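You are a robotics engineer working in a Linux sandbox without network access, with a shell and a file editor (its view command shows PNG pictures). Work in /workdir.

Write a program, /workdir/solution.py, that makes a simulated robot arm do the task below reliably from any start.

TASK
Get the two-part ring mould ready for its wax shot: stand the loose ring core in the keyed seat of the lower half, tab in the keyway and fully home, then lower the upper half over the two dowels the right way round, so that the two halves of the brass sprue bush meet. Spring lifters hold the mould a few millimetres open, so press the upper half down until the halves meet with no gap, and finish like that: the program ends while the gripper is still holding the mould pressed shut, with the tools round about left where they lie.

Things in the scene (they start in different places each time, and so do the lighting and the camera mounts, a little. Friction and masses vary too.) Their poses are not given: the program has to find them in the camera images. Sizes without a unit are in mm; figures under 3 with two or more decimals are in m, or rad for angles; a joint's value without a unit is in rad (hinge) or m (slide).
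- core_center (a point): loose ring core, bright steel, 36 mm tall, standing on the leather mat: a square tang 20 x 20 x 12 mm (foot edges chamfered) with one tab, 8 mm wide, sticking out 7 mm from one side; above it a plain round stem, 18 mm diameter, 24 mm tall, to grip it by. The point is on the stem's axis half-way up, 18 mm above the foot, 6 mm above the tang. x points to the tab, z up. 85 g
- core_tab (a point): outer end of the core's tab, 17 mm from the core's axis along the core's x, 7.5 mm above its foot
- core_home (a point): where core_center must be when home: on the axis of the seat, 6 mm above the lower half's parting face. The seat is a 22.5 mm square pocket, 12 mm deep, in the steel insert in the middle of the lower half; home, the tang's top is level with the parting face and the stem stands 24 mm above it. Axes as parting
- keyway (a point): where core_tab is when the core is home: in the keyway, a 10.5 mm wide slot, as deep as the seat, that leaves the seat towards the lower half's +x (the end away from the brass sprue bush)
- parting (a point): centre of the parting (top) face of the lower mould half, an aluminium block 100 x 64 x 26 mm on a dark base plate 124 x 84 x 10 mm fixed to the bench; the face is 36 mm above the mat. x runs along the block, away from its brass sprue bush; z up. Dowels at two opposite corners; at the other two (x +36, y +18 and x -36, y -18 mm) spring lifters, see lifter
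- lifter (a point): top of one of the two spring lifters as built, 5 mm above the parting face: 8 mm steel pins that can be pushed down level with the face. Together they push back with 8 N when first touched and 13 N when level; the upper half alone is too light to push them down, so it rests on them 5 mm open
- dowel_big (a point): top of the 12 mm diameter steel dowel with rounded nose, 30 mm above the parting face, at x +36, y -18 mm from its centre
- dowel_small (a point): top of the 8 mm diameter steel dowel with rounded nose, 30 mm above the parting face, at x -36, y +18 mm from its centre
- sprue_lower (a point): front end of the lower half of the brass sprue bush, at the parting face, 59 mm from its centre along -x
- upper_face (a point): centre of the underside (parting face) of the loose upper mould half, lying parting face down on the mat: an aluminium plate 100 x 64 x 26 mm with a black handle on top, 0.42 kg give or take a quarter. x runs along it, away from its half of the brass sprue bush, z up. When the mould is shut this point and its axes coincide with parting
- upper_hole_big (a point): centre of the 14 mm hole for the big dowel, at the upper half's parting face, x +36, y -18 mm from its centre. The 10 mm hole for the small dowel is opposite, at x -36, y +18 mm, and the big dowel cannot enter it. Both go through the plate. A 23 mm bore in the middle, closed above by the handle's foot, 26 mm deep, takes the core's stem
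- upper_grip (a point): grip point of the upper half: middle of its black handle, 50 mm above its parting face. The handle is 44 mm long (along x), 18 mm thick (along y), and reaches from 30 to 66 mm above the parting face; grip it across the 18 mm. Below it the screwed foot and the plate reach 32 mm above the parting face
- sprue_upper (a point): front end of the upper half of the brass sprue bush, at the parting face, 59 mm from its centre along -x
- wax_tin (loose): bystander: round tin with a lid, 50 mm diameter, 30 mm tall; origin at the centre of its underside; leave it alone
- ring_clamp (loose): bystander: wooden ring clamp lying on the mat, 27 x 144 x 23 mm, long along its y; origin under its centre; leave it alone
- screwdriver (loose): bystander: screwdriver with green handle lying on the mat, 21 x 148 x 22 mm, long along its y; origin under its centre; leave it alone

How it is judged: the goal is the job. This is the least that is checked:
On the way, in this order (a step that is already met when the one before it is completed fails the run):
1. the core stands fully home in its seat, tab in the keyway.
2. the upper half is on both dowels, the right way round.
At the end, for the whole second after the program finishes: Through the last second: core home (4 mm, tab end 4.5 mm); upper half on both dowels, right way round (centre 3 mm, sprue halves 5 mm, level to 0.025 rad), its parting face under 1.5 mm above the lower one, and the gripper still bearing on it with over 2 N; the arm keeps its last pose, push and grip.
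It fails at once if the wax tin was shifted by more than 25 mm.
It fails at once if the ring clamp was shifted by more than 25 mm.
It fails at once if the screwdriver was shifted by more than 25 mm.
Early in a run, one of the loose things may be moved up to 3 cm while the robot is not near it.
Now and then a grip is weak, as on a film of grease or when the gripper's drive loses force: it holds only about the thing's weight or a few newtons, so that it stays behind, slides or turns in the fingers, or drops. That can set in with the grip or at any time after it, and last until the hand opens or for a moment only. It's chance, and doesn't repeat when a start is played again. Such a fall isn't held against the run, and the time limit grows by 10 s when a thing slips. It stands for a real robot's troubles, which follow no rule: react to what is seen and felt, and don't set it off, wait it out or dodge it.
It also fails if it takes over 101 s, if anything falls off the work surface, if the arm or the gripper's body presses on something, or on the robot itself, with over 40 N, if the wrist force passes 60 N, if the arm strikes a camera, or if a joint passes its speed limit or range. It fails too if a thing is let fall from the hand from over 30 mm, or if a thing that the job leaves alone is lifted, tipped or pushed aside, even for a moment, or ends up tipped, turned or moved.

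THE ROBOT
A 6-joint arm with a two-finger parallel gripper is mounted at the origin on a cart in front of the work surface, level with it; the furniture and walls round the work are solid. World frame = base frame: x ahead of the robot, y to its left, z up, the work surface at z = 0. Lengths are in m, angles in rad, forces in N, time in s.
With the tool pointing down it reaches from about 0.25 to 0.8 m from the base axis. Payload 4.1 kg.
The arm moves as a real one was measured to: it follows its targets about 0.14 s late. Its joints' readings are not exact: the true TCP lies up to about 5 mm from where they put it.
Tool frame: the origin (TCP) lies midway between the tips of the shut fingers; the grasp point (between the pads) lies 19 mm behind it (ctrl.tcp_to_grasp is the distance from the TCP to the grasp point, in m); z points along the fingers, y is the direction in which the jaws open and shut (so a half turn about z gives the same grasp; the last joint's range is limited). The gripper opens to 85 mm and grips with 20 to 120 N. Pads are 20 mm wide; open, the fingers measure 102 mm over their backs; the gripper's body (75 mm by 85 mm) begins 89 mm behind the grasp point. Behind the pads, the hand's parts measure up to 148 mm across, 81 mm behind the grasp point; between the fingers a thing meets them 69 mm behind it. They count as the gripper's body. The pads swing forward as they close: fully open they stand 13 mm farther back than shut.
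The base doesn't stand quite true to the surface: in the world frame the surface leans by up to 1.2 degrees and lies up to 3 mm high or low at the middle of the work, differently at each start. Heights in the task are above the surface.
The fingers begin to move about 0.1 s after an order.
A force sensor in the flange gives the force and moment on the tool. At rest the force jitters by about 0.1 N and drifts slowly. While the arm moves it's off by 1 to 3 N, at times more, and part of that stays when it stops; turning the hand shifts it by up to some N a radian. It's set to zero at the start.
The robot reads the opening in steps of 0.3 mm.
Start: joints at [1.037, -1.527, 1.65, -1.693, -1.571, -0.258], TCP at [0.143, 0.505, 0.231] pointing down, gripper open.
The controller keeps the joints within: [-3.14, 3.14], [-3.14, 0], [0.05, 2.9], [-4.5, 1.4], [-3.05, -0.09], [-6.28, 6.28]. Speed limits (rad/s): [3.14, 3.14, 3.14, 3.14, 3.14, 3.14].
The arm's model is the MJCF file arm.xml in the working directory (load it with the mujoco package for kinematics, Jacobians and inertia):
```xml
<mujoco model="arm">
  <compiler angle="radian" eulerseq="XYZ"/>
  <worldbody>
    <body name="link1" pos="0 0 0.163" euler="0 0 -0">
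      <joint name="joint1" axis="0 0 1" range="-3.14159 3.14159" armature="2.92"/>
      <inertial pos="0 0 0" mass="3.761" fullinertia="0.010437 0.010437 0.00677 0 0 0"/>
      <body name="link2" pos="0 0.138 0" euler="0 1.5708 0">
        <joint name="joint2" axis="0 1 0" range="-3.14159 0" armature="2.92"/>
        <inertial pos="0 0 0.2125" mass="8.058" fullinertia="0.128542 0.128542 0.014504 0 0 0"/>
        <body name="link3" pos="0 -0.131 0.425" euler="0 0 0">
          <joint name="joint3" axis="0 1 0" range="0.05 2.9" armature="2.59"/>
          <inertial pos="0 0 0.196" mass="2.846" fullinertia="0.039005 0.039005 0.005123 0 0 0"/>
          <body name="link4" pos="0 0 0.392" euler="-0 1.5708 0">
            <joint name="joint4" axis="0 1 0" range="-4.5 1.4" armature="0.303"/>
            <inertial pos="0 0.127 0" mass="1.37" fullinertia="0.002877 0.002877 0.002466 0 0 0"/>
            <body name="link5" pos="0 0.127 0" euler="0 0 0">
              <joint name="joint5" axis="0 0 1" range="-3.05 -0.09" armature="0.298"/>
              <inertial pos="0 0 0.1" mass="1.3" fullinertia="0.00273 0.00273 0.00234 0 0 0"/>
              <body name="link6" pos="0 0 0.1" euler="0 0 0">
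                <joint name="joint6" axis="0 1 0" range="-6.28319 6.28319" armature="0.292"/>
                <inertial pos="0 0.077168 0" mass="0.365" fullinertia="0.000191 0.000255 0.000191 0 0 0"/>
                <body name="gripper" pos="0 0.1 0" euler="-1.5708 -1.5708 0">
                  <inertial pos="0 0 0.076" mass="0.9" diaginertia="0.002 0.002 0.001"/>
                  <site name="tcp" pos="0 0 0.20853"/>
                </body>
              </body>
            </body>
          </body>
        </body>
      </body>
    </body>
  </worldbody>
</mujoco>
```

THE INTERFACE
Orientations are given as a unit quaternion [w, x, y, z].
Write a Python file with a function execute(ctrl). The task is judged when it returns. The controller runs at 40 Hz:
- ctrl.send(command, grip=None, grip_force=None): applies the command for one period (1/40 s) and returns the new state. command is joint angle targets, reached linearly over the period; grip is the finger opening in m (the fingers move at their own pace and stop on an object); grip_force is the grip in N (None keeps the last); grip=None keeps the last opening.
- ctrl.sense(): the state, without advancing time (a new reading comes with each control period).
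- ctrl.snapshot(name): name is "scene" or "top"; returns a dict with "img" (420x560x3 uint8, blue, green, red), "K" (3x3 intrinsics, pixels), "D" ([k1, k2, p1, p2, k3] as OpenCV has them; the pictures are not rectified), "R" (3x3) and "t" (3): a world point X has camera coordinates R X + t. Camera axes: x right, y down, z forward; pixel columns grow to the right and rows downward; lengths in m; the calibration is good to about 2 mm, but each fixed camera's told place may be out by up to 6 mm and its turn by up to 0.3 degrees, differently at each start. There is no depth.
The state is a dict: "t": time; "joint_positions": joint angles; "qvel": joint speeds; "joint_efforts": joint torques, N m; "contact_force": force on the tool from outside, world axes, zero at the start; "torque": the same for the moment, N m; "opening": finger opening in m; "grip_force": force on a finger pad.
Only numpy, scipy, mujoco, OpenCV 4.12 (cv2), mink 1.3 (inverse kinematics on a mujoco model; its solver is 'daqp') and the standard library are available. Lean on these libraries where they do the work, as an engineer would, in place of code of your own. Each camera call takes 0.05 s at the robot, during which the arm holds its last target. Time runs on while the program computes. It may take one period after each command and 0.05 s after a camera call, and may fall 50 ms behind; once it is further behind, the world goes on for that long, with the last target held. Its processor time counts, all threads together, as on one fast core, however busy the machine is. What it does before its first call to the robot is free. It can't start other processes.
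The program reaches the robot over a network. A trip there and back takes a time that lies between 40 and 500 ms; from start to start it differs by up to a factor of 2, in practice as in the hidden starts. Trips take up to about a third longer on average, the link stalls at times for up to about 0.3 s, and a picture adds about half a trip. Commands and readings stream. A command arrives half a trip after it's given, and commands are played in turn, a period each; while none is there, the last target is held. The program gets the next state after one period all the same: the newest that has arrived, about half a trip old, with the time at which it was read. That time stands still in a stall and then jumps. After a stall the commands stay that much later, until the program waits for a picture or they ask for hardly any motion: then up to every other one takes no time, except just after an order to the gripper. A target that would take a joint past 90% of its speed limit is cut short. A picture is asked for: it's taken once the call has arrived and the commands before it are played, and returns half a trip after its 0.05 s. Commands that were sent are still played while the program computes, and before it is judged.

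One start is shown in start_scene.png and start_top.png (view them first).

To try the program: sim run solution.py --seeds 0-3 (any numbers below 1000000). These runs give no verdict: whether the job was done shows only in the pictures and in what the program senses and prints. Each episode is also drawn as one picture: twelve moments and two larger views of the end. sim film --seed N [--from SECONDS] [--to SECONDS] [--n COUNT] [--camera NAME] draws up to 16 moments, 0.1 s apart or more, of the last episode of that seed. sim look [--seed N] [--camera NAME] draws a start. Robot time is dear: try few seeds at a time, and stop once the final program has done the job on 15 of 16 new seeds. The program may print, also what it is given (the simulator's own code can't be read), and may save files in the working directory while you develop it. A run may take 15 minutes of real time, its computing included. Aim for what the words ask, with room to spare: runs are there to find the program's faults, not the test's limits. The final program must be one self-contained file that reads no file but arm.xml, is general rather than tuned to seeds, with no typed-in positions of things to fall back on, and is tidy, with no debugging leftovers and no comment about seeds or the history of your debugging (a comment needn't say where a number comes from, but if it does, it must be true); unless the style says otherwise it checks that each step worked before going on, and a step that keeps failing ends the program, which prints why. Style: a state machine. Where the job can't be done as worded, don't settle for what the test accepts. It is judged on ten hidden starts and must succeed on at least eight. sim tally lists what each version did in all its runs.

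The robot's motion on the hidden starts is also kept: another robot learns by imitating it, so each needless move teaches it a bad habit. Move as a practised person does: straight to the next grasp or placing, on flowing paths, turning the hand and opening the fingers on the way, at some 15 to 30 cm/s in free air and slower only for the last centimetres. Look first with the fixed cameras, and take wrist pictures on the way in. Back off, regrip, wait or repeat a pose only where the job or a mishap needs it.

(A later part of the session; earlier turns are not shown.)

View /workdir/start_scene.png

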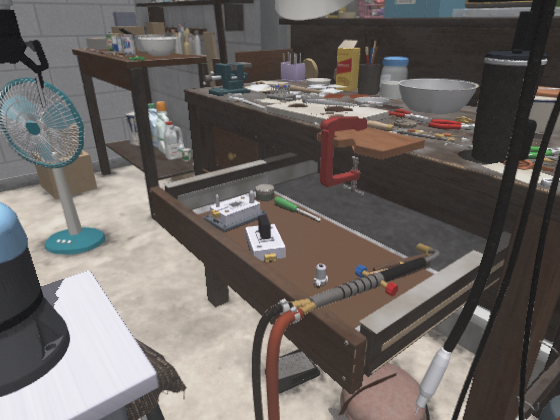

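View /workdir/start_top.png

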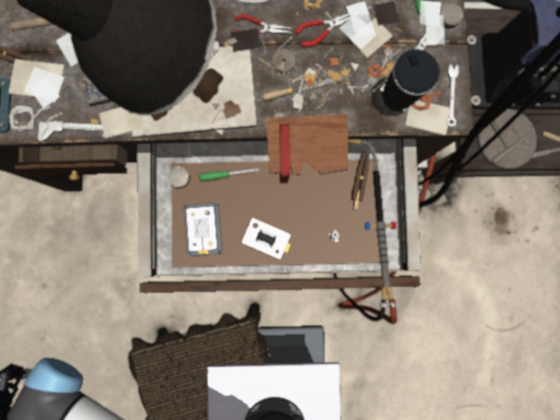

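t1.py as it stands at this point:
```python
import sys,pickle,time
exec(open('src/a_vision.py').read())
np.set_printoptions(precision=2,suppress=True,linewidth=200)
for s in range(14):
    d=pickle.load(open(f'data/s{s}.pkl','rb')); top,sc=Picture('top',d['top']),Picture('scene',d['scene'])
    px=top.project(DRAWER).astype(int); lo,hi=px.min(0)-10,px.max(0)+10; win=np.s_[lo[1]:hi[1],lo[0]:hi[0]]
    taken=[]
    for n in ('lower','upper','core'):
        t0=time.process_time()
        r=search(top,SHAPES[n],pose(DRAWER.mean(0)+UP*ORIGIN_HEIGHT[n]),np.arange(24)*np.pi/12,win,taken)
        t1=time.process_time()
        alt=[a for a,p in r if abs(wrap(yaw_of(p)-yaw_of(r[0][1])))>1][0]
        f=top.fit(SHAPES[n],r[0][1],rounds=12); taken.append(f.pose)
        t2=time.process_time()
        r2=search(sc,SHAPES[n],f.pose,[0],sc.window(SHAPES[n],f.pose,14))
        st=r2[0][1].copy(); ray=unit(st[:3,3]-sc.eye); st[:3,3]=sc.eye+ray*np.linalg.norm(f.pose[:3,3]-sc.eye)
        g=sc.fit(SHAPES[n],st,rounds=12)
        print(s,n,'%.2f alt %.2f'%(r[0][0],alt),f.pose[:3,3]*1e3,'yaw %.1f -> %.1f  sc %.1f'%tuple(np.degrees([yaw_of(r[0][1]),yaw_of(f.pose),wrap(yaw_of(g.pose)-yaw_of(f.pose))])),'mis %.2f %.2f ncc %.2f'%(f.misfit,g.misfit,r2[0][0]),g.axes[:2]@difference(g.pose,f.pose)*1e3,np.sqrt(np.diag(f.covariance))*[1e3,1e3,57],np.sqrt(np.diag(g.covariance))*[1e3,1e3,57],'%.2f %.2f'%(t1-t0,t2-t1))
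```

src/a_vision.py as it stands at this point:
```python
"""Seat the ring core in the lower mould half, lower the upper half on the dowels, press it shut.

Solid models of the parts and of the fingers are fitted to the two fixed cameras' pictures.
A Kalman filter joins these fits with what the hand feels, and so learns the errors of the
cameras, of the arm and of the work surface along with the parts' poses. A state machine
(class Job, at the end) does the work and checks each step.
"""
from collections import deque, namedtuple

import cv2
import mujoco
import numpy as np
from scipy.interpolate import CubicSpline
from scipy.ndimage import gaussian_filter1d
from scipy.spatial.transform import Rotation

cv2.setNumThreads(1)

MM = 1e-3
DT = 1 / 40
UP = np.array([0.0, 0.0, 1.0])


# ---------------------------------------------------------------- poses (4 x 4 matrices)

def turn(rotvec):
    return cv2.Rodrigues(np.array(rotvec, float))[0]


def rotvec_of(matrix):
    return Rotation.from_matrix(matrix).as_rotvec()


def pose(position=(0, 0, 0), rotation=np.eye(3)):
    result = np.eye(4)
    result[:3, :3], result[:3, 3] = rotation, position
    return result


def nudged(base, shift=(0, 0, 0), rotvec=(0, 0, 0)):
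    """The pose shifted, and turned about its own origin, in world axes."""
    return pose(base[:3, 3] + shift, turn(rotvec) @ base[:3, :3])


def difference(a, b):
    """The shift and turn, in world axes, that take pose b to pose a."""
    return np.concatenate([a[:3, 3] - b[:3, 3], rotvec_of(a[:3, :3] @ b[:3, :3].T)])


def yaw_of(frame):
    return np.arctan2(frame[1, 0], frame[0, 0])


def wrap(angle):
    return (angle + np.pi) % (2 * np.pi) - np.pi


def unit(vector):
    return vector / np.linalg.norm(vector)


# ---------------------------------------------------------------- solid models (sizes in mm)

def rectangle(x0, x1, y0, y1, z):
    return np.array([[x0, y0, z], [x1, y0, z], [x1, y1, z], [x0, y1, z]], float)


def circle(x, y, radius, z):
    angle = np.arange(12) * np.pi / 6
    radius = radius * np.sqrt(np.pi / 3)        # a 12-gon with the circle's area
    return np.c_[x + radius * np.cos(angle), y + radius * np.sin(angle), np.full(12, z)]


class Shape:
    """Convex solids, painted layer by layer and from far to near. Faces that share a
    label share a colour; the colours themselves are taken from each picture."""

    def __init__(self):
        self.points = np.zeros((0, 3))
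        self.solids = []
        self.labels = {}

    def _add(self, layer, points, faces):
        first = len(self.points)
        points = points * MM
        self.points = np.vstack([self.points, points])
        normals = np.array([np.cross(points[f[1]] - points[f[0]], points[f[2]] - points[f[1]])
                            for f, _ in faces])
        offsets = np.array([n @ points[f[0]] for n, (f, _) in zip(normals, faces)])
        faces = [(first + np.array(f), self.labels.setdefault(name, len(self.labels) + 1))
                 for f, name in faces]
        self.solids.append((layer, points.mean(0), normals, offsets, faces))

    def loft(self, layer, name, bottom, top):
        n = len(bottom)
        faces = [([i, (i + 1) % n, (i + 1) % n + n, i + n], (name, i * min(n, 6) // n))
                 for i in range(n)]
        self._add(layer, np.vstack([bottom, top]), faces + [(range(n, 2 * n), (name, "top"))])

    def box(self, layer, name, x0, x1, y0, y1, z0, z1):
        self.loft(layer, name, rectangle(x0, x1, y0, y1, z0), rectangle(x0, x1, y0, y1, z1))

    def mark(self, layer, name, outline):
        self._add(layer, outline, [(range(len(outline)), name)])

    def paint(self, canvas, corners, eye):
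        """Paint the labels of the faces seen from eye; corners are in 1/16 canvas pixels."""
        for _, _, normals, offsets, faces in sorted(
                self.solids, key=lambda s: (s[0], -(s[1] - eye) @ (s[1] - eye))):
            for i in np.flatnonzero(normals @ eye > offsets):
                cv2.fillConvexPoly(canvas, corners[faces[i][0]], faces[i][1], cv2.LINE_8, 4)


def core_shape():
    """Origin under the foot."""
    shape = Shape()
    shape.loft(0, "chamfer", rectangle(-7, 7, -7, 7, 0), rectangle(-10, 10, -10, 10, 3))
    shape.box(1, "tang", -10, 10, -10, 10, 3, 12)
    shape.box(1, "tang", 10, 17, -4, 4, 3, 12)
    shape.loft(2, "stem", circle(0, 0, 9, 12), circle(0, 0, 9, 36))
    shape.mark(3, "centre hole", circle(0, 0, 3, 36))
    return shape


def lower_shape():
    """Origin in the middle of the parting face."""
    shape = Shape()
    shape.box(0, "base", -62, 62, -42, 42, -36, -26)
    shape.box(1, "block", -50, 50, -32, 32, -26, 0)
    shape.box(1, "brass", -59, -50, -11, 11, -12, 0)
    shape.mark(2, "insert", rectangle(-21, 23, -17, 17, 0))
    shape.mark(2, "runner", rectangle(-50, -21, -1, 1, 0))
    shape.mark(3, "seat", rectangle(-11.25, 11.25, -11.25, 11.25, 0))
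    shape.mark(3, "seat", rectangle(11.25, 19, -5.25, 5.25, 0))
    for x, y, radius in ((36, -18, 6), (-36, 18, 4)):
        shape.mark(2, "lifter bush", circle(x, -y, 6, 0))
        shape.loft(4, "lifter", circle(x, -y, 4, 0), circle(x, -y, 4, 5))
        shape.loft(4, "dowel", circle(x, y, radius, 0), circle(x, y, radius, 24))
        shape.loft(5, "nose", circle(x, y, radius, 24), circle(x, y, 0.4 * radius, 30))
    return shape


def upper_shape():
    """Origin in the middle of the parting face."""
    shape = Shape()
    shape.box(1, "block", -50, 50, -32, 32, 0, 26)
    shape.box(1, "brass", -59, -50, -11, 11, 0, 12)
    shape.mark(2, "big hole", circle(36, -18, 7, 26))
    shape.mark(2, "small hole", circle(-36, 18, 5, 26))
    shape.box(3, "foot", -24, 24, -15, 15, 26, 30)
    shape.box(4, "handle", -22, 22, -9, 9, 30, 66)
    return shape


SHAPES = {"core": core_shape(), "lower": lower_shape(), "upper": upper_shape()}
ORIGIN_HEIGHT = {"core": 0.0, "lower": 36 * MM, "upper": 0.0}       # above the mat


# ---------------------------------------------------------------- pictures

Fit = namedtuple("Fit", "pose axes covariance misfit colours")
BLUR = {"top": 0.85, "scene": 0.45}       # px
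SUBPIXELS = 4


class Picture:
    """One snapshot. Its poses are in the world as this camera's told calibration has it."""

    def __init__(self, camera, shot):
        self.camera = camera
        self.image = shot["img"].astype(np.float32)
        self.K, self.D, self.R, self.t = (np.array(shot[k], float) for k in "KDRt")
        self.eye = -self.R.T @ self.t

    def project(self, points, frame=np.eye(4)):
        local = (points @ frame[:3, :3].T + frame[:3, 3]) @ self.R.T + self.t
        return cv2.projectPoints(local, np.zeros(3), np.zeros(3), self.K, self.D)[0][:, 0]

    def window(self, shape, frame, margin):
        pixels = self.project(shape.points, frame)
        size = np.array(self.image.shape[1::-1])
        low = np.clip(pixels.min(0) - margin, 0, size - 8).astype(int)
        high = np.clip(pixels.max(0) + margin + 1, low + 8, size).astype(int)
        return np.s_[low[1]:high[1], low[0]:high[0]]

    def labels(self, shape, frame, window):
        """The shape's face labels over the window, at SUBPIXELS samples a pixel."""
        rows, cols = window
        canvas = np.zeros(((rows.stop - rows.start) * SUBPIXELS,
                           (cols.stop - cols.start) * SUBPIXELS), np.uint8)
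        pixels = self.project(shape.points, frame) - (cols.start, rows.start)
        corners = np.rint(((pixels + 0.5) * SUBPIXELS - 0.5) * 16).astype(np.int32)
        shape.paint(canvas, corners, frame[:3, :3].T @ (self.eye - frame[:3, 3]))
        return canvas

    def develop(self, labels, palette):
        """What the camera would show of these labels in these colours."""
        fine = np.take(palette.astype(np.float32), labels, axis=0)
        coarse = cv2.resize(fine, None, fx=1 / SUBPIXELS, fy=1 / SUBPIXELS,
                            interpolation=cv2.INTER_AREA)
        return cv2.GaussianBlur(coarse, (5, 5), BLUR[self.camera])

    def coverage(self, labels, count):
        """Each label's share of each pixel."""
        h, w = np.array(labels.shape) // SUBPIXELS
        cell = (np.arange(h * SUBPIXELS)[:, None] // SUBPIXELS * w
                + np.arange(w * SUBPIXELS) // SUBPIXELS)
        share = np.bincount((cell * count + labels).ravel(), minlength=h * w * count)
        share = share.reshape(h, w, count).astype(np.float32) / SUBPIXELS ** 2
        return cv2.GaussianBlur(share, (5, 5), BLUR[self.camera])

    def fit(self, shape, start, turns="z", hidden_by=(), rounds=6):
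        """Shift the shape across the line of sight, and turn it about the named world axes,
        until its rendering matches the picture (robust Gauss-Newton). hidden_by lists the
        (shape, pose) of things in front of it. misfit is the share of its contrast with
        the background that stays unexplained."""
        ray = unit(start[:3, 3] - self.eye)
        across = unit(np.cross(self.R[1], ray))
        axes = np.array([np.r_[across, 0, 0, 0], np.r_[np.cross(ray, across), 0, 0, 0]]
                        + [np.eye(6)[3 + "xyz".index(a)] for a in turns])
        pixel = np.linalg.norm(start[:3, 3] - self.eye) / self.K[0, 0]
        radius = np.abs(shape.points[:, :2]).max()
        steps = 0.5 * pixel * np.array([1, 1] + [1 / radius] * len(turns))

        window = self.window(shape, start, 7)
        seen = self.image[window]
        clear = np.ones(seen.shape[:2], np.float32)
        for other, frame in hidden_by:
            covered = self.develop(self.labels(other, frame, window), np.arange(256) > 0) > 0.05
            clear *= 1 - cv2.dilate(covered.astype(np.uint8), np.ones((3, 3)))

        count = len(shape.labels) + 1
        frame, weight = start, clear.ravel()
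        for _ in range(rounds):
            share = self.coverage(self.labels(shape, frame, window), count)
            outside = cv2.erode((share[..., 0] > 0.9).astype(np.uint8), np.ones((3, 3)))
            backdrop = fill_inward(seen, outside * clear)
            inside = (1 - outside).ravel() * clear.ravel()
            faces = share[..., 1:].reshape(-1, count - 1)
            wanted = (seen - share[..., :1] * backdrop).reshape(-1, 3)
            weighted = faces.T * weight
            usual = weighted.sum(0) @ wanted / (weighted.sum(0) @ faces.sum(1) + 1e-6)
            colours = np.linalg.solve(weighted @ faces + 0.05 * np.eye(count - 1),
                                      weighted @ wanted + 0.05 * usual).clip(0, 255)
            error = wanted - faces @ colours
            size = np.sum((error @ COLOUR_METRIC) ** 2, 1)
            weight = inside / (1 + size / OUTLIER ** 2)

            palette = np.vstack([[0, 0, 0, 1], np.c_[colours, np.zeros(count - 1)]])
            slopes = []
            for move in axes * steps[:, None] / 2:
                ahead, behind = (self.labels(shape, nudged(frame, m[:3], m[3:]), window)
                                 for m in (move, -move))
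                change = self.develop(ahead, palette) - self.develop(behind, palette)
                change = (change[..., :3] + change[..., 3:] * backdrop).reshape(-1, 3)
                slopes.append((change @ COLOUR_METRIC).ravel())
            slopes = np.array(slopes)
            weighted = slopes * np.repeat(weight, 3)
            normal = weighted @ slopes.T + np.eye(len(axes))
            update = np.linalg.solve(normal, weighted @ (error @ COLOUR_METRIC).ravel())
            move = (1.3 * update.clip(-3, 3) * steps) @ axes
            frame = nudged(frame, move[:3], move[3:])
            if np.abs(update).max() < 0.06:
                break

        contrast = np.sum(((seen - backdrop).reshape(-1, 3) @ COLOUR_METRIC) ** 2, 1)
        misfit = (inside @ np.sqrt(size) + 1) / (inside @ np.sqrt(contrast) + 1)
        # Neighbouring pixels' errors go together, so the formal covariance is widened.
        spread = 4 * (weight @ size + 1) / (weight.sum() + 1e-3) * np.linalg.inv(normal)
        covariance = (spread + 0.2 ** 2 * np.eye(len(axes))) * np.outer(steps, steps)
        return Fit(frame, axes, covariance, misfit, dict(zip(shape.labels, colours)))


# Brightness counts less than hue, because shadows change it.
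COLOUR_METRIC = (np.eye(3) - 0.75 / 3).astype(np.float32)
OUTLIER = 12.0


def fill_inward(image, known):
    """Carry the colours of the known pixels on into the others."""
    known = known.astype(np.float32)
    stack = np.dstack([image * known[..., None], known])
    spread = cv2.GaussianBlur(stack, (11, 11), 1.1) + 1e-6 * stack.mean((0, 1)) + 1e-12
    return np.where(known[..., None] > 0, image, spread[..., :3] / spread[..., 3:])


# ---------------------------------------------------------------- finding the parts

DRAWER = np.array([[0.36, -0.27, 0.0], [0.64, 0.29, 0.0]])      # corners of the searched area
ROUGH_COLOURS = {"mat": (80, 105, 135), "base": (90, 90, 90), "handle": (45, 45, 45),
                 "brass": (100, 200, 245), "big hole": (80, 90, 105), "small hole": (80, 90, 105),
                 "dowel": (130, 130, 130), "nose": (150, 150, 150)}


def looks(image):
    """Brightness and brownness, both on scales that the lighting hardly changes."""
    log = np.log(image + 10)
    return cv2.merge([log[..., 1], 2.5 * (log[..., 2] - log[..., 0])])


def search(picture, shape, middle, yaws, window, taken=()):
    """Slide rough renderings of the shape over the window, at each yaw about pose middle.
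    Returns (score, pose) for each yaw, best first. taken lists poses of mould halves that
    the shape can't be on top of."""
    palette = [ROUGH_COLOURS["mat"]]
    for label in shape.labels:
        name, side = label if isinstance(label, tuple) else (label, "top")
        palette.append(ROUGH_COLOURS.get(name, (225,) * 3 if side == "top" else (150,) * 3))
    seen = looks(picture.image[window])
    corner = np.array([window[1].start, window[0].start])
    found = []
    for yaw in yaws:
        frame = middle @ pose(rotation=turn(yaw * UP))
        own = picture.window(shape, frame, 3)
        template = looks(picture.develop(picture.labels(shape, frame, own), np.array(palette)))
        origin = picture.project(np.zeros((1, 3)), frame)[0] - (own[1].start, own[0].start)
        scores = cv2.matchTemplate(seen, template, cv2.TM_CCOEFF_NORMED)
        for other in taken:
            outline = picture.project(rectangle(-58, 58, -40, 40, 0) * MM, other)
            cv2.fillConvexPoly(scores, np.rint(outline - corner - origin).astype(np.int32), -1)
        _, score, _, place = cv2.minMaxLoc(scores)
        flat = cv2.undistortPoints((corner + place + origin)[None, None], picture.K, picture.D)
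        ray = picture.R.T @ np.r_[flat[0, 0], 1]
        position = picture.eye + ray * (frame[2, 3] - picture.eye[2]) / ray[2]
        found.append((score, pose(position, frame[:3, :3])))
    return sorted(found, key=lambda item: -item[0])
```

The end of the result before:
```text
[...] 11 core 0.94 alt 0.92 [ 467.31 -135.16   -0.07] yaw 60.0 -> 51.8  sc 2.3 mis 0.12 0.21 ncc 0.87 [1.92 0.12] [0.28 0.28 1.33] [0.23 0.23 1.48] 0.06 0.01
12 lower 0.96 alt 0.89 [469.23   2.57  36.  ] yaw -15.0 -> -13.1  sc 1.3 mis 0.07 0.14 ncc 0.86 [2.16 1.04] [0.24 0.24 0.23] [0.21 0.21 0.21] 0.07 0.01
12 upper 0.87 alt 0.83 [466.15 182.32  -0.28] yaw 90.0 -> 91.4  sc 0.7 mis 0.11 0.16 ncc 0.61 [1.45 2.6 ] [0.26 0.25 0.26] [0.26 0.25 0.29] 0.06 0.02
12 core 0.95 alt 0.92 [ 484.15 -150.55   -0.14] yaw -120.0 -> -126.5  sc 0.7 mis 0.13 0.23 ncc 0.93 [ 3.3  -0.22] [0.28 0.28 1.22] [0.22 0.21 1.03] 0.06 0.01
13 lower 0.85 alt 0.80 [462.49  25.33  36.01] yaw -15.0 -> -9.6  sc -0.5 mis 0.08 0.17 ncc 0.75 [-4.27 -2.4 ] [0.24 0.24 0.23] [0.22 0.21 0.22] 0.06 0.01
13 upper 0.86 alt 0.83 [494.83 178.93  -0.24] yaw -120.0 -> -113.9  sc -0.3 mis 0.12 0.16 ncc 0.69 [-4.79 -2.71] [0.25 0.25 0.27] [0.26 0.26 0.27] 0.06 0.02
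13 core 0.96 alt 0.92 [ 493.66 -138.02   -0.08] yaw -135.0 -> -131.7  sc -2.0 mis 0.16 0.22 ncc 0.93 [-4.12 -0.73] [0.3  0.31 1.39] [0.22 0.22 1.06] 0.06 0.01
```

```bash
cd /workdir; cat > common.py <<'E'
import sys,pickle,time
exec(open('src/a_vision.py').read())
np.set_printoptions(precision=2,suppress=True,linewidth=200)
def load(seeds):
  out=[]
  for s in seeds:
    d=pickle.load(open(f'data/s{s}.pkl','rb')); top,sc=Picture('top',d['top']),Picture('scene',d['scene'])
    px=top.project(DRAWER).astype(int); lo,hi=px.min(0)-10,px.max(0)+10; win=np.s_[lo[1]:hi[1],lo[0]:hi[0]]
    taken=[];e={}
    for n in ('lower','upper','core'):
        r=search(top,SHAPES[n],pose(DRAWER.mean(0)+UP*ORIGIN_HEIGHT[n]),np.arange(24)*np.pi/12,win,taken)
        f=top.fit(SHAPES[n],r[0][1],rounds=12); taken.append(f.pose)
        r2=search(sc,SHAPES[n],f.pose,[0],sc.window(SHAPES[n],f.pose,14))
        st=r2[0][1].copy(); ray=unit(st[:3,3]-sc.eye); st[:3,3]=sc.eye+ray*np.linalg.norm(f.pose[:3,3]-sc.eye)
        g=sc.fit(SHAPES[n],st,rounds=12); e[n]=((top,f),(sc,g))
    out.append(e)
  return out
def show(p,shape,f,size=None,k=8):
    w=p.window(shape,f.pose,5)
    if size: 
        c=[(a.start+a.stop)//2 for a in w]; w=np.s_[c[0]-size:c[0]+size,c[1]-size:c[1]+size]
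    pal=np.vstack([[0,0,0,1],np.c_[list(f.colours.values()),np.zeros(len(f.colours))]])
    r=p.develop(p.labels(shape,f.pose,w),pal); seen=p.image[w]
    bg=fill_inward(seen,cv2.erode((r[...,3]>.9).astype(np.uint8),np.ones((3,3))))
    m=r[...,:3]+r[...,3:]*bg
    return cv2.resize(np.hstack([seen,m,128+2*(seen-m)]).clip(0,255).astype(np.uint8),None,fx=k,fy=k,interpolation=cv2.INTER_NEAREST)
E
cat > t2.py <<'E'
exec(open('common.py').read())
D=load(range(14))
cv2.imwrite('pics/a.png',np.vstack([np.hstack([show(p,SHAPES['core'],f,14,9) for p,f in D[s]['core']]) for s in (2,3,5,10,8,13)]))
def mk(P):
    shape = Shape(); a=P['a']
    shape.loft(0, "chamfer", rectangle(-P['c'], P['c'], -P['c'], P['c'], 0), rectangle(-a, a, -a, a, P['ch']))
    shape.box(1, "tang", -a, a, -a, a, P['ch'], P['h'])
    shape.box(1, "tang", a, P['tl'], -P['tw'], P['tw'], P['tz'], P['th'])
    shape.loft(2, "stem", circle(0, 0, P['r'], P['h']), circle(0, 0, P['r'], P['H']))
    shape.mark(3, "centre hole", circle(0, 0, P['hr'], P['H']))
    return shape
P=dict(a=10,c=7,ch=3,h=12,tl=17,tw=4,tz=3,th=12,r=9,H=36,hr=3)
def ev(sh,n='core'):
    F=[[p.fit(sh,f.pose) for p,f in e[n]] for e in D]
    dy=np.degrees([wrap(yaw_of(b.pose)-yaw_of(a.pose)) for a,b in F])
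    return np.r_[100*np.mean([[f.misfit for f in r] for r in F],0),dy.mean(),dy.std()]
for b in (-.2,-.1,0,.1,.2,.3):
    BLUR.update(top=.85+b,scene=.45+b); print(b,[ev(SHAPES[n],n) for n in SHAPES])
BLUR.update(top=.85,scene=.45)
for k in P: print(k,[ev(mk({**P,k:P[k]+d})) for d in (-1,-.5,0,.5,1)])
E
export OMP_NUM_THREADS=1 OPENBLAS_NUM_THREADS=1; python t2.py
```

View /workdir/pics/a.png

```text
-0.2 [array([17.22, 24.76,  1.63,  2.11]), array([ 9.03, 19.13,  0.12,  0.73]), array([11.  , 16.92, -0.31,  0.5 ])]
-0.1 [array([16.05, 24.35,  1.59,  2.19]), array([ 8.87, 18.94,  0.11,  0.71]), array([10.83, 16.67, -0.3 ,  0.49])]
0 [array([15.71, 23.39,  1.4 ,  2.29]), array([ 9.04, 18.52,  0.11,  0.72]), array([10.76, 16.22, -0.36,  0.51])]
0.1 [array([15.94, 23.39,  1.16,  2.61]), array([ 9.42, 18.93,  0.11,  0.73]), array([11.03, 16.65, -0.43,  0.47])]
0.2 [array([16.75, 23.79,  1.37,  2.27]), array([ 9.94, 19.47,  0.1 ,  0.76]), array([11.52, 17.  , -0.39,  0.45])]
0.3 [array([18.09, 24.62,  1.86,  3.11]), array([10.52, 20.3 ,  0.08,  0.79]), array([12.05, 17.75, -0.43,  0.48])]
a [array([18.62, 23.79,  1.66,  4.59]), array([16.46, 23.35,  1.21,  3.63]), array([15.71, 23.39,  1.4 ,  2.29]), array([16.55, 24.36,  1.46,  2.48]), array([18.42, 26.17,  1.08,  2.22])]
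c [array([15.71, 23.68,  1.48,  2.38]), array([15.71, 23.3 ,  1.51,  2.35]), array([15.71, 23.39,  1.4 ,  2.29]), array([15.71, 23.27,  1.39,  2.42]), array([15.71, 23.22,  1.27,  2.29])]
ch [array([15.54, 24.08,  1.53,  2.18]), array([15.49, 23.71,  1.44,  2.01]), array([15.71, 23.39,  1.4 ,  2.29]), array([15.6 , 23.23,  1.56,  2.4 ]), array([15.6 , 23.04,  1.57,  2.37])]
h [array([15.51, 24.32,  1.21,  2.14]), array([15.72, 23.75,  1.59,  1.95]), array([15.71, 23.39,  1.4 ,  2.29]), array([15.65, 22.85,  1.32,  2.49]), array([15.66, 22.76,  1.57,  2.37])]
tl [array([16.88, 23.31,  1.29,  2.52]), array([16.05, 23.23,  1.7 ,  2.47]), array([15.71, 23.39,  1.4 ,  2.29]), array([15.28, 23.47,  1.79,  2.38]), array([15.44, 23.5 ,  1.86,  2.64])]
tw [array([17.04, 23.25,  1.66,  2.16]), array([16.13, 23.01,  1.63,  2.35]), array([15.71, 23.39,  1.4 ,  2.29]), array([15.61, 23.42,  1.39,  2.08]), array([15.72, 23.76,  1.78,  2.55])]
tz [array([15.57, 23.63,  1.36,  2.16]), array([15.65, 23.49,  1.48,  2.22]), array([15.71, 23.39,  1.4 ,  2.29]), array([15.7 , 23.17,  1.36,  2.41]), array([15.64, 23.2 ,  1.44,  2.39])]
th [array([15.59, 23.49,  2.02,  2.71]), array([15.59, 23.02,  1.77,  2.6 ]), array([15.71, 23.39,  1.4 ,  2.29]), array([15.67, 23.16,  1.17,  1.9 ]), array([15.74, 23.44,  1.06,  2.34])]
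r [array([16.92, 22.65,  1.59,  2.83]), array([16.13, 21.9 ,  1.55,  2.11]), array([15.71, 23.39,  1.4 ,  2.29]), array([15.72, 25.52,  2.  ,  2.48]), array([16.2 , 28.59,  1.83,  2.86])]
H [array([15.7 , 22.17,  1.33,  2.28]), array([15.7 , 22.48,  1.35,  2.42]), array([15.71, 23.39,  1.4 ,  2.29]), array([15.65, 23.89,  1.73,  2.39]), array([15.46, 24.85,  1.62,  2.7 ])]
hr [array([15.42, 23.76,  1.4 ,  2.2 ]), array([15.3 , 23.47,  1.75,  2.41]), array([15.71, 23.39,  1.4 ,  2.29]), array([15.85, 23.46,  1.25,  2.06]), array([16.  , 23.48,  1.26,  2.1 ])]
```

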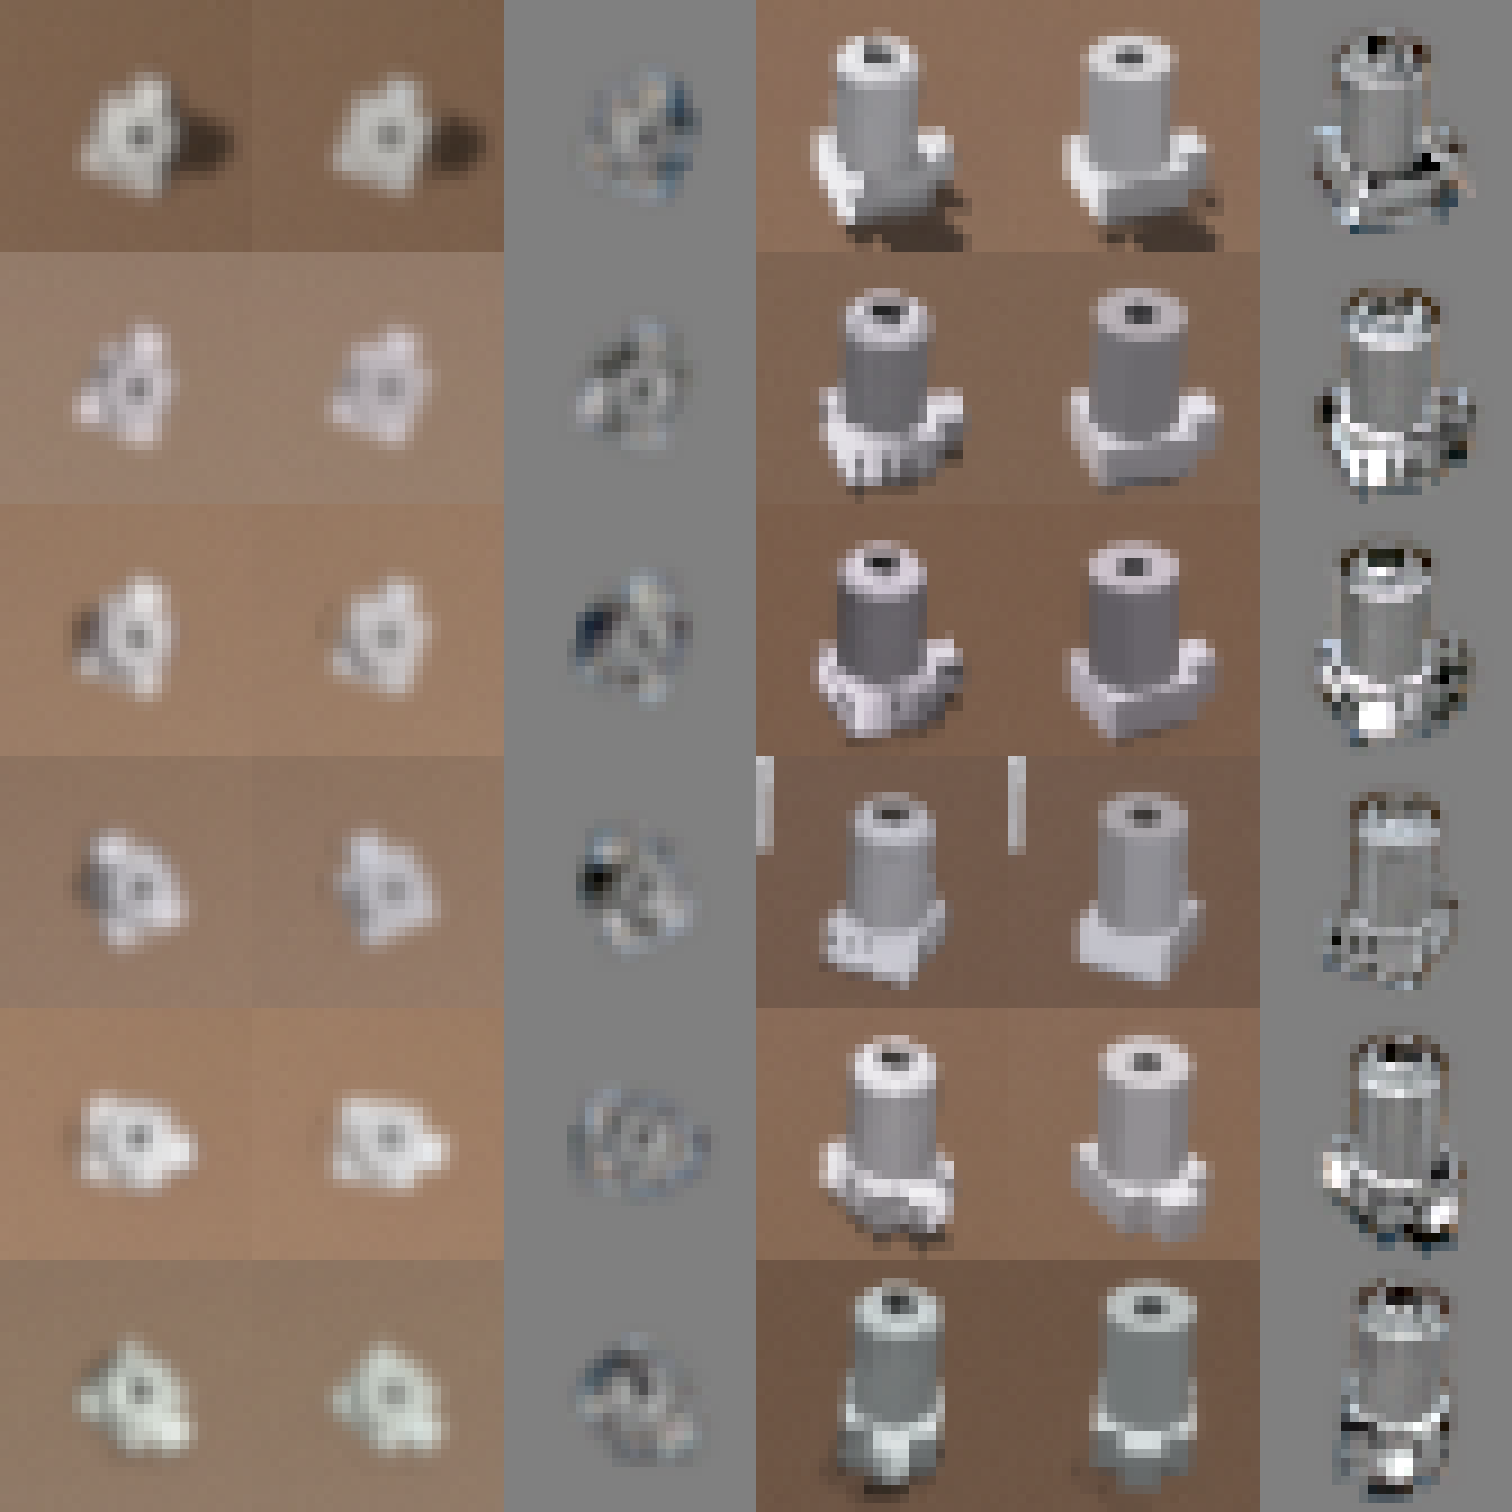

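```bash
cd /workdir; cat > t2.py <<'E'
exec(open('common.py').read())
D=load(range(14))
def mk(P):
    shape = Shape(); a=P['a']
    shape.loft(0, "chamfer", rectangle(-P['c'], P['c'], -P['c'], P['c'], 0), rectangle(-a, a, -a, a, P['ch']))
    shape.box(1, "tang", -a, a, -a, a, P['ch'], P['h'])
    shape.box(1, TAB, a, P['tl'], -P['tw'], P['tw'], P['tz'], P['th'])
    shape.loft(2, "stem", circle(0, 0, P['r'], P['h']), circle(0, 0, P['r'], P['H']-P['b']))
    shape.loft(3, "rim", circle(0, 0, P['r'], P['H']-P['b']), circle(0, 0, P['r']-P['b'], P['H']))
    shape.mark(4, "centre hole", circle(0, 0, P['hr'], P['H']))
    return shape
P=dict(a=10,c=7,ch=3,h=12,tl=17,tw=4,tz=3,th=12,r=9,H=36,hr=3,b=1.5)
def ev(sh,n='core'):
    F=[[p.fit(sh,f.pose,rounds=10) for p,f in e[n]] for e in D]
    dy=np.degrees([wrap(yaw_of(b.pose)-yaw_of(a.pose)) for a,b in F])
    return np.r_[100*np.mean([[f.misfit for f in r] for r in F],0),dy.mean(),dy.std()]
for SUBPIXELS in (4,8):
 for TAB in ('tang','tab'):
  for k,OUTLIER in ((.5,20),(.75,12),(.75,30),(.9,6),(.9,20),(.97,6),(.97,20)):
    COLOUR_METRIC = (np.eye(3) - k / 3).astype(np.float32); print(SUBPIXELS,TAB,k,OUTLIER,ev(mk(P)),ev(SHAPES['lower'],'lower') if TAB=='tab' else ev(SHAPES['upper'],'upper'))
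COLOUR_METRIC = (np.eye(3) - .9 / 3).astype(np.float32);OUTLIER=10
for k in P: print(k,[ev(mk({**P,k:P[k]+d})) for d in (-1,-.5,0,.5,1)])
E
export OMP_NUM_THREADS=1 OPENBLAS_NUM_THREADS=1; python t2.py
```

```text
4 tang 0.5 20 [14.99 25.31  1.31  3.4 ] [10.51 16.6  -0.31  0.55]
4 tang 0.75 12 [13.28 19.48  1.2   2.46] [10.76 16.22 -0.36  0.51]
4 tang 0.75 30 [13.37 19.73  1.32  3.15] [10.91 16.2  -0.41  0.47]
4 tang 0.9 6 [10.9  12.97  1.07  1.92] [10.17 14.36 -0.47  0.6 ]
4 tang 0.9 20 [11.09 13.13  0.74  1.56] [10.26 14.36 -0.47  0.47]
4 tang 0.97 6 [9.66 9.28 0.68 1.43] [ 9.01 11.79 -0.51  0.57]
4 tang 0.97 20 [9.88 9.34 0.63 1.68] [ 9.06 11.86 -0.4   0.55]
4 tab 0.5 20 [14.5  24.37  1.14  3.32] [ 9.28 18.19  0.09  0.77]
4 tab 0.75 12 [12.91 18.97  1.38  2.2 ] [ 9.04 18.52  0.11  0.72]
4 tab 0.75 30 [12.91 18.94  0.9   3.1 ] [ 9.02 18.26  0.12  0.74]
4 tab 0.9 6 [10.72 12.61  0.97  1.64] [ 7.9  17.74  0.15  0.73]
4 tab 0.9 20 [10.97 12.77  0.68  1.94] [ 7.95 17.71  0.26  0.7 ]
4 tab 0.97 6 [9.55 9.21 0.47 1.46] [ 6.7  16.17  0.19  0.75]
4 tab 0.97 20 [9.71 9.19 0.76 1.34] [ 6.77 16.68  0.29  0.71]
8 tang 0.5 20 [15.23 24.94  1.4   3.28] [10.63 16.41 -0.24  0.49]
8 tang 0.75 12 [13.84 19.16  1.12  2.67] [10.89 15.88 -0.21  0.47]
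8 tang 0.75 30 [13.81 19.38  1.38  3.04] [11.15 15.97 -0.31  0.43]
8 tang 0.9 6 [11.62 12.71  1.1   1.77] [10.55 14.04 -0.29  0.47]
8 tang 0.9 20 [11.91 12.77  0.73  1.77] [10.62 14.16 -0.28  0.41]
8 tang 0.97 6 [10.37  9.12  0.86  1.45] [ 9.42 11.72 -0.32  0.55]
8 tang 0.97 20 [10.77  9.12  0.53  1.24] [ 9.48 11.73 -0.25  0.52]
8 tab 0.5 20 [14.69 23.93  0.47  4.24] [ 9.6  18.5   0.15  0.75]
8 tab 0.75 12 [13.38 18.54  0.64  3.24] [ 9.22 18.3   0.16  0.75]
8 tab 0.75 30 [13.39 18.58  0.34  4.1 ] [ 9.25 18.25  0.18  0.77]
8 tab 0.9 6 [11.48 12.34  0.84  1.94] [ 7.9  17.4   0.18  0.75]
8 tab 0.9 20 [11.73 12.41  0.71  1.88] [ 7.97 17.4   0.26  0.72]
8 tab 0.97 6 [10.33  8.99  0.57  1.48] [ 6.64 15.84  0.22  0.75]
8 tab 0.97 20 [10.6   9.    0.26  1.4 ] [ 6.71 16.36  0.3   0.72]
a [array([17.31, 14.1 ,  0.38,  5.79]), array([14.04, 12.93,  0.52,  4.03]), array([11.49, 12.33,  0.76,  1.98]), array([10.4 , 13.23,  0.5 ,  1.52]), array([10.47, 14.71,  0.56,  2.2 ])]
c [array([11.49, 12.99,  0.74,  2.26]), array([11.49, 12.64,  0.71,  2.02]), array([11.49, 12.33,  0.76,  1.98]), array([11.49, 12.12,  0.51,  1.83]), array([11.49, 11.99,  0.65,  2.12])]
ch [array([11.34, 12.57,  0.6 ,  2.18]), array([11.44, 12.42,  0.39,  1.94]), array([11.49, 12.33,  0.76,  1.98]), array([11.59, 12.41,  0.53,  2.08]), array([11.72, 12.67,  0.73,  2.36])]
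h [array([11.68, 12.7 ,  0.4 ,  1.87]), array([11.64, 12.43,  0.45,  1.89]), array([11.49, 12.33,  0.76,  1.98]), array([11.5 , 12.42,  0.7 ,  2.08]), array([11.42, 12.66,  0.85,  2.16])]
tl [array([12.81, 12.43,  0.86,  2.18]), array([11.96, 12.34,  0.5 ,  2.32]), array([11.49, 12.33,  0.76,  1.98]), array([11.26, 12.5 ,  0.64,  2.06]), array([11.17, 12.65,  0.85,  1.9 ])]
tw [array([13.13, 12.51,  0.44,  2.21]), array([12.05, 12.35,  0.4 ,  2.2 ]), array([11.49, 12.33,  0.76,  1.98]), array([11.21, 12.49,  0.69,  1.42]), array([11.18, 12.66,  0.56,  1.65])]
tz [array([11.54, 12.56,  0.53,  1.98]), array([11.5 , 12.43,  0.58,  1.99]), array([11.49, 12.33,  0.76,  1.98]), array([11.51, 12.23,  0.47,  1.77]), array([11.58, 12.18,  0.61,  1.88])]
th [array([11.59, 12.41,  1.17,  2.65]), array([11.55, 12.33,  0.92,  2.24]), array([11.49, 12.33,  0.76,  1.98]), array([11.48, 12.41,  0.24,  1.63]), array([11.45, 12.62, -0.1 ,  1.74])]
r [array([12.85, 14.45,  0.71,  2.12]), array([12.13, 12.49,  0.65,  1.91]), array([11.49, 12.33,  0.76,  1.98]), array([11.31, 13.71,  0.93,  2.6 ]), array([11.  , 15.7 ,  1.56,  2.75])]
H [array([11.62, 13.37,  0.35,  2.  ]), array([11.53, 12.73,  0.25,  1.67]), array([11.49, 12.33,  0.76,  1.98]), array([11.54, 12.28,  0.98,  2.37]), array([11.52, 12.56,  1.  ,  2.44])]
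hr [array([11.65, 12.76,  0.84,  2.14]), array([11.55, 12.52,  0.82,  2.03]), array([11.49, 12.33,  0.76,  1.98]), array([11.53, 12.28,  0.52,  1.98]), array([11.57, 12.36,  0.69,  2.07])]
b [array([12.02, 13.16,  0.86,  1.97]), array([11.59, 12.55,  0.89,  2.14]), array([11.49, 12.33,  0.76,  1.98]), array([11.6 , 12.45,  0.35,  1.82]), array([11.76, 12.86,  0.42,  1.7 ])]
```

```bash
cd /workdir; python - <<'E'
s=open('src/a_vision.py').read()
s=s.replace('''    label share a colour; the colours themselves are taken from each picture."""

    def __init__(self):
''','''    label share a colour; the colours themselves are taken from each picture. brightness is
    how much brightness counts beside hue in a fit: shadows change the one but not the other."""

    def __init__(self, brightness):
        self.metric = (np.eye(3) - (1 - brightness) / 3).astype(np.float32)
''')
s=s.replace('''    shape = Shape()
    shape.loft(0, "chamfer", rectangle(-7, 7, -7, 7, 0)''','''    shape = Shape(brightness=0.03)
    shape.loft(0, "chamfer", rectangle(-7.5, 7.5, -7.5, 7.5, 0)''').replace('Shape()','Shape(brightness=0.25)')
s=s.replace('''circle(0, 0, 9, 36))
    shape.mark(3, "centre''','''circle(0, 0, 9, 34))
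    shape.loft(3, "rim", circle(0, 0, 9, 34), circle(0, 0, 7, 36))
    shape.mark(4, "centre''')
s=s.replace('''# Brightness counts less than hue, because shadows change it.
COLOUR_METRIC = (np.eye(3) - 0.75 / 3).astype(np.float32)
OUTLIER = 12.0


''','').replace('COLOUR_METRIC','shape.metric').replace('SUBPIXELS = 4\n','SUBPIXELS = 4\nOUTLIER = 15.0                            # colour error at which a pixel counts half\n')
open('src/a_vision.py','w').write(s)
E
cat > src/b_arm.py <<'E'


# ---------------------------------------------------------------- the arm

FLIP = pose(rotation=np.diag([1.0, -1.0, -1.0]))


class Arm:
    """Streams hand poses. The hand's frame is the tool's turned over, so that its z is up."""

    def __init__(self, ctrl):
        model = mujoco.MjModel.from_xml_path("arm.xml")
        self.solver, self.probe = mink.Configuration(model), mink.Configuration(model)
        self.task = mink.FrameTask("tcp", "site", position_cost=1.0, orientation_cost=0.3)
        self.limits = [mink.ConfigurationLimit(model)]
        self.ctrl = ctrl
        self.state = ctrl.sense()
        self.recent = deque([self.state], maxlen=40)
        self.solver.update(self.state["joint_positions"])
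        self.target = self.hand()

    def hand(self, joints=None):
        self.probe.update(self.state["joint_positions"] if joints is None else joints)
        return self.probe.get_transform_frame_to_world("tcp", "site").as_matrix() @ FLIP

    def step(self, target=None, grip=None, force=None):
        if target is not None:
            self.target = target
            self.task.set_target(mink.SE3.from_matrix(target @ FLIP))
            for _ in range(2):
                self.solver.integrate_inplace(mink.solve_ik(
                    self.solver, [self.task], DT, "daqp", damping=1e-9, limits=self.limits), DT)
        self.state = self.ctrl.send(self.solver.q, grip=grip, grip_force=force)
        if self.state["t"] > self.recent[-1]["t"]:
            self.recent.append(self.state)
E
sed -i 's/^import mujoco/import mink\nimport mujoco/' src/a_vision.py
cat > probe_tail.py <<'E'

import pickle
def execute(ctrl):
    np.set_printoptions(precision=2,suppress=True,linewidth=200)
    arm=Arm(ctrl); shots=[]
    def snap(n):
        s=ctrl.snapshot(n); shots.append((n,s,ctrl.sense())); return Picture(n,s)
    top=snap('top'); snap('scene')
    px=top.project(DRAWER).astype(int); lo,hi=px.min(0)-10,px.max(0)+10; win=np.s_[lo[1]:hi[1],lo[0]:hi[0]]
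    taken=[]
    for n in ('lower','upper','core'):
        r=search(top,SHAPES[n],pose(DRAWER.mean(0)+UP*ORIGIN_HEIGHT[n]),np.arange(24)*np.pi/12,win,taken)
        taken.append(top.fit(SHAPES[n],r[0][1],rounds=12).pose)
    c=taken[2][:3,3]
    def rep(l=''): s=arm.state; print(l,'%.2f'%s['t'],difference(arm.hand(),arm.target)*1e3,'z %.2f'%(arm.hand()[2,3]*1e3),s['contact_force'],s['torque'],'%.1f %.1f'%(s['opening']*1e3,s['grip_force']))
    def go(p,yaw,T,g=None):
        a=arm.target; d=difference(pose(p,turn(yaw*UP)),a); n=int(T*40)
        for i in range(1,n+1):
            u=(1-np.cos(np.pi*i/n))/2; arm.step(nudged(a,u*d[:3],u*d[3:]),g if i==1 else None)
    def wait(n,v=0):
        for i in range(n):
            arm.step()
            if v and i%v==0: rep()
    print('yaw',yaw_of(arm.target))
    go([.44,0,.2],0,2.5,.05); go(c+[0,0,.06],0,1.2); wait(24,3)
    for y in (0,.5,1,1.5,2,2.5):
        go(c+[0,0,.06],y,.5); wait(10); snap('scene'); rep('yaw')
        if y in (0,1.5): snap('top')
    go(c+[0,0,.02],2.5,.8); wait(8); snap('scene'); arm.step(None,0,40); wait(36,3); snap('scene')
    for y in (2.5,2,1.5,1,.5,0):
        go(c+[0,0,.045],y,.5); wait(10); snap('scene'); rep('held')
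    go(c+[0,0,.021],0,.8); wait(10); f0=arm.state['contact_force'][2]
    for i in range(200):
        arm.step(nudged(arm.target,[0,0,-.00005]))
        if i%4==0: rep('press')
        if arm.state['contact_force'][2]-f0>20: break
    wait(24,4)
    go(c+[0,0,.02],0,.4); arm.step(None,.04); wait(24,4); snap('scene')
    pickle.dump(shots,open('data/probe.pkl','wb'))
E
cat src/a_vision.py src/b_arm.py probe_tail.py > probe.py; sim run probe.py --seeds 8
```

```text
seed 8: stopped at 13.55 s: the force at the wrist passed 60 N (13.55 s, 0.26 s of it while the program computed)
  peaks (forces smoothed over 0.04 s; joint_speed as a share of its limit): {'wrist_N': 60.78, 'joint_speed': 0.44}
  printed:
    yaw 1.2949716736233612
     4.59 [-11.02  58.37  56.66   0.01  -0.    -0.01] z 116.66 [-2.18  7.65  1.42] [ 0.01 -0.01 -0.08] 50.2 0.0
     4.67 [-8.47 45.11 43.8   0.06  0.12 -0.06] z 103.80 [-1.69  8.32  0.94] [-0.02 -0.01 -0.09] 50.2 0.0
     4.73 [-6.41 34.19 33.17  0.1   0.26 -0.14] z 93.17 [-1.54  6.82 -1.1 ] [-0.03 -0.01 -0.08] 50.2 0.0
     4.81 [-4.34 23.29 22.6   0.15  0.31 -0.22] z 82.60 [-0.97  7.58 -0.74] [-0.04 -0.02 -0.09] 50.2 0.0
     4.88 [-2.69 14.32 13.81  0.22  0.43 -0.18] z 73.81 [-1.17  6.8   0.24] [-0.05 -0.01 -0.09] 50.2 0.0
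     4.97 [-1.37  6.94  6.59  0.35  0.52 -0.33] z 66.59 [-2.78  6.52 -0.01] [-0.07 -0.02 -0.07] 50.2 0.0
     5.03 [-0.74  3.22  2.94  0.35  0.62 -0.38] z 62.95 [-2.01  6.75  0.09] [-0.07 -0.02 -0.08] 50.2 0.0
     5.12 [-0.3   1.08  0.94  0.28  0.38 -0.32] z 60.94 [-1.97  7.12 -0.19] [-0.01 -0.   -0.09] 50.2 0.0
    yaw 5.90 [-0.    0.01 -0.01  0.01  0.03  0.  ] z 59.99 [-1.55  7.49  0.6 ] [ 0.02 -0.   -0.08] 50.2 0.0
    yaw 7.34 [ -0.01   0.     0.     0.01   0.02 -97.97] z 60.00 [-2.    4.65 -0.04] [ 0.02  0.01 -0.06] 50.2 0.0
    yaw 8.47 [ -0.     0.    -0.     0.01  -0.02 -73.93] z 60.00 [-1.01  2.91 -0.03] [ 0.01  0.   -0.04] 50.2 0.0
    yaw 9.55 [  0.02   0.     0.01   0.    -0.06 -74.95] z 60.01 [-0.01  1.62 -0.56] [ 0.02 -0.02  0.01] 50.2 0.0
    yaw 11.02 [  0.    -0.    -0.01  -0.02   0.01 -74.92] z 59.99 [4.1  0.91 0.35] [ 0.   -0.01  0.07] 50.2 0.0
    yaw 12.26 [ -0.02   0.03  -0.02   0.03   0.08 -65.72] z 59.98 [5.79 0.51 1.72] [-0.   -0.01  0.12] 50.2 0.0
seed 8 drawn, picture: /workdir/pics/film_15_8.png
1 run
```

View /workdir/pics/film_15_8.png

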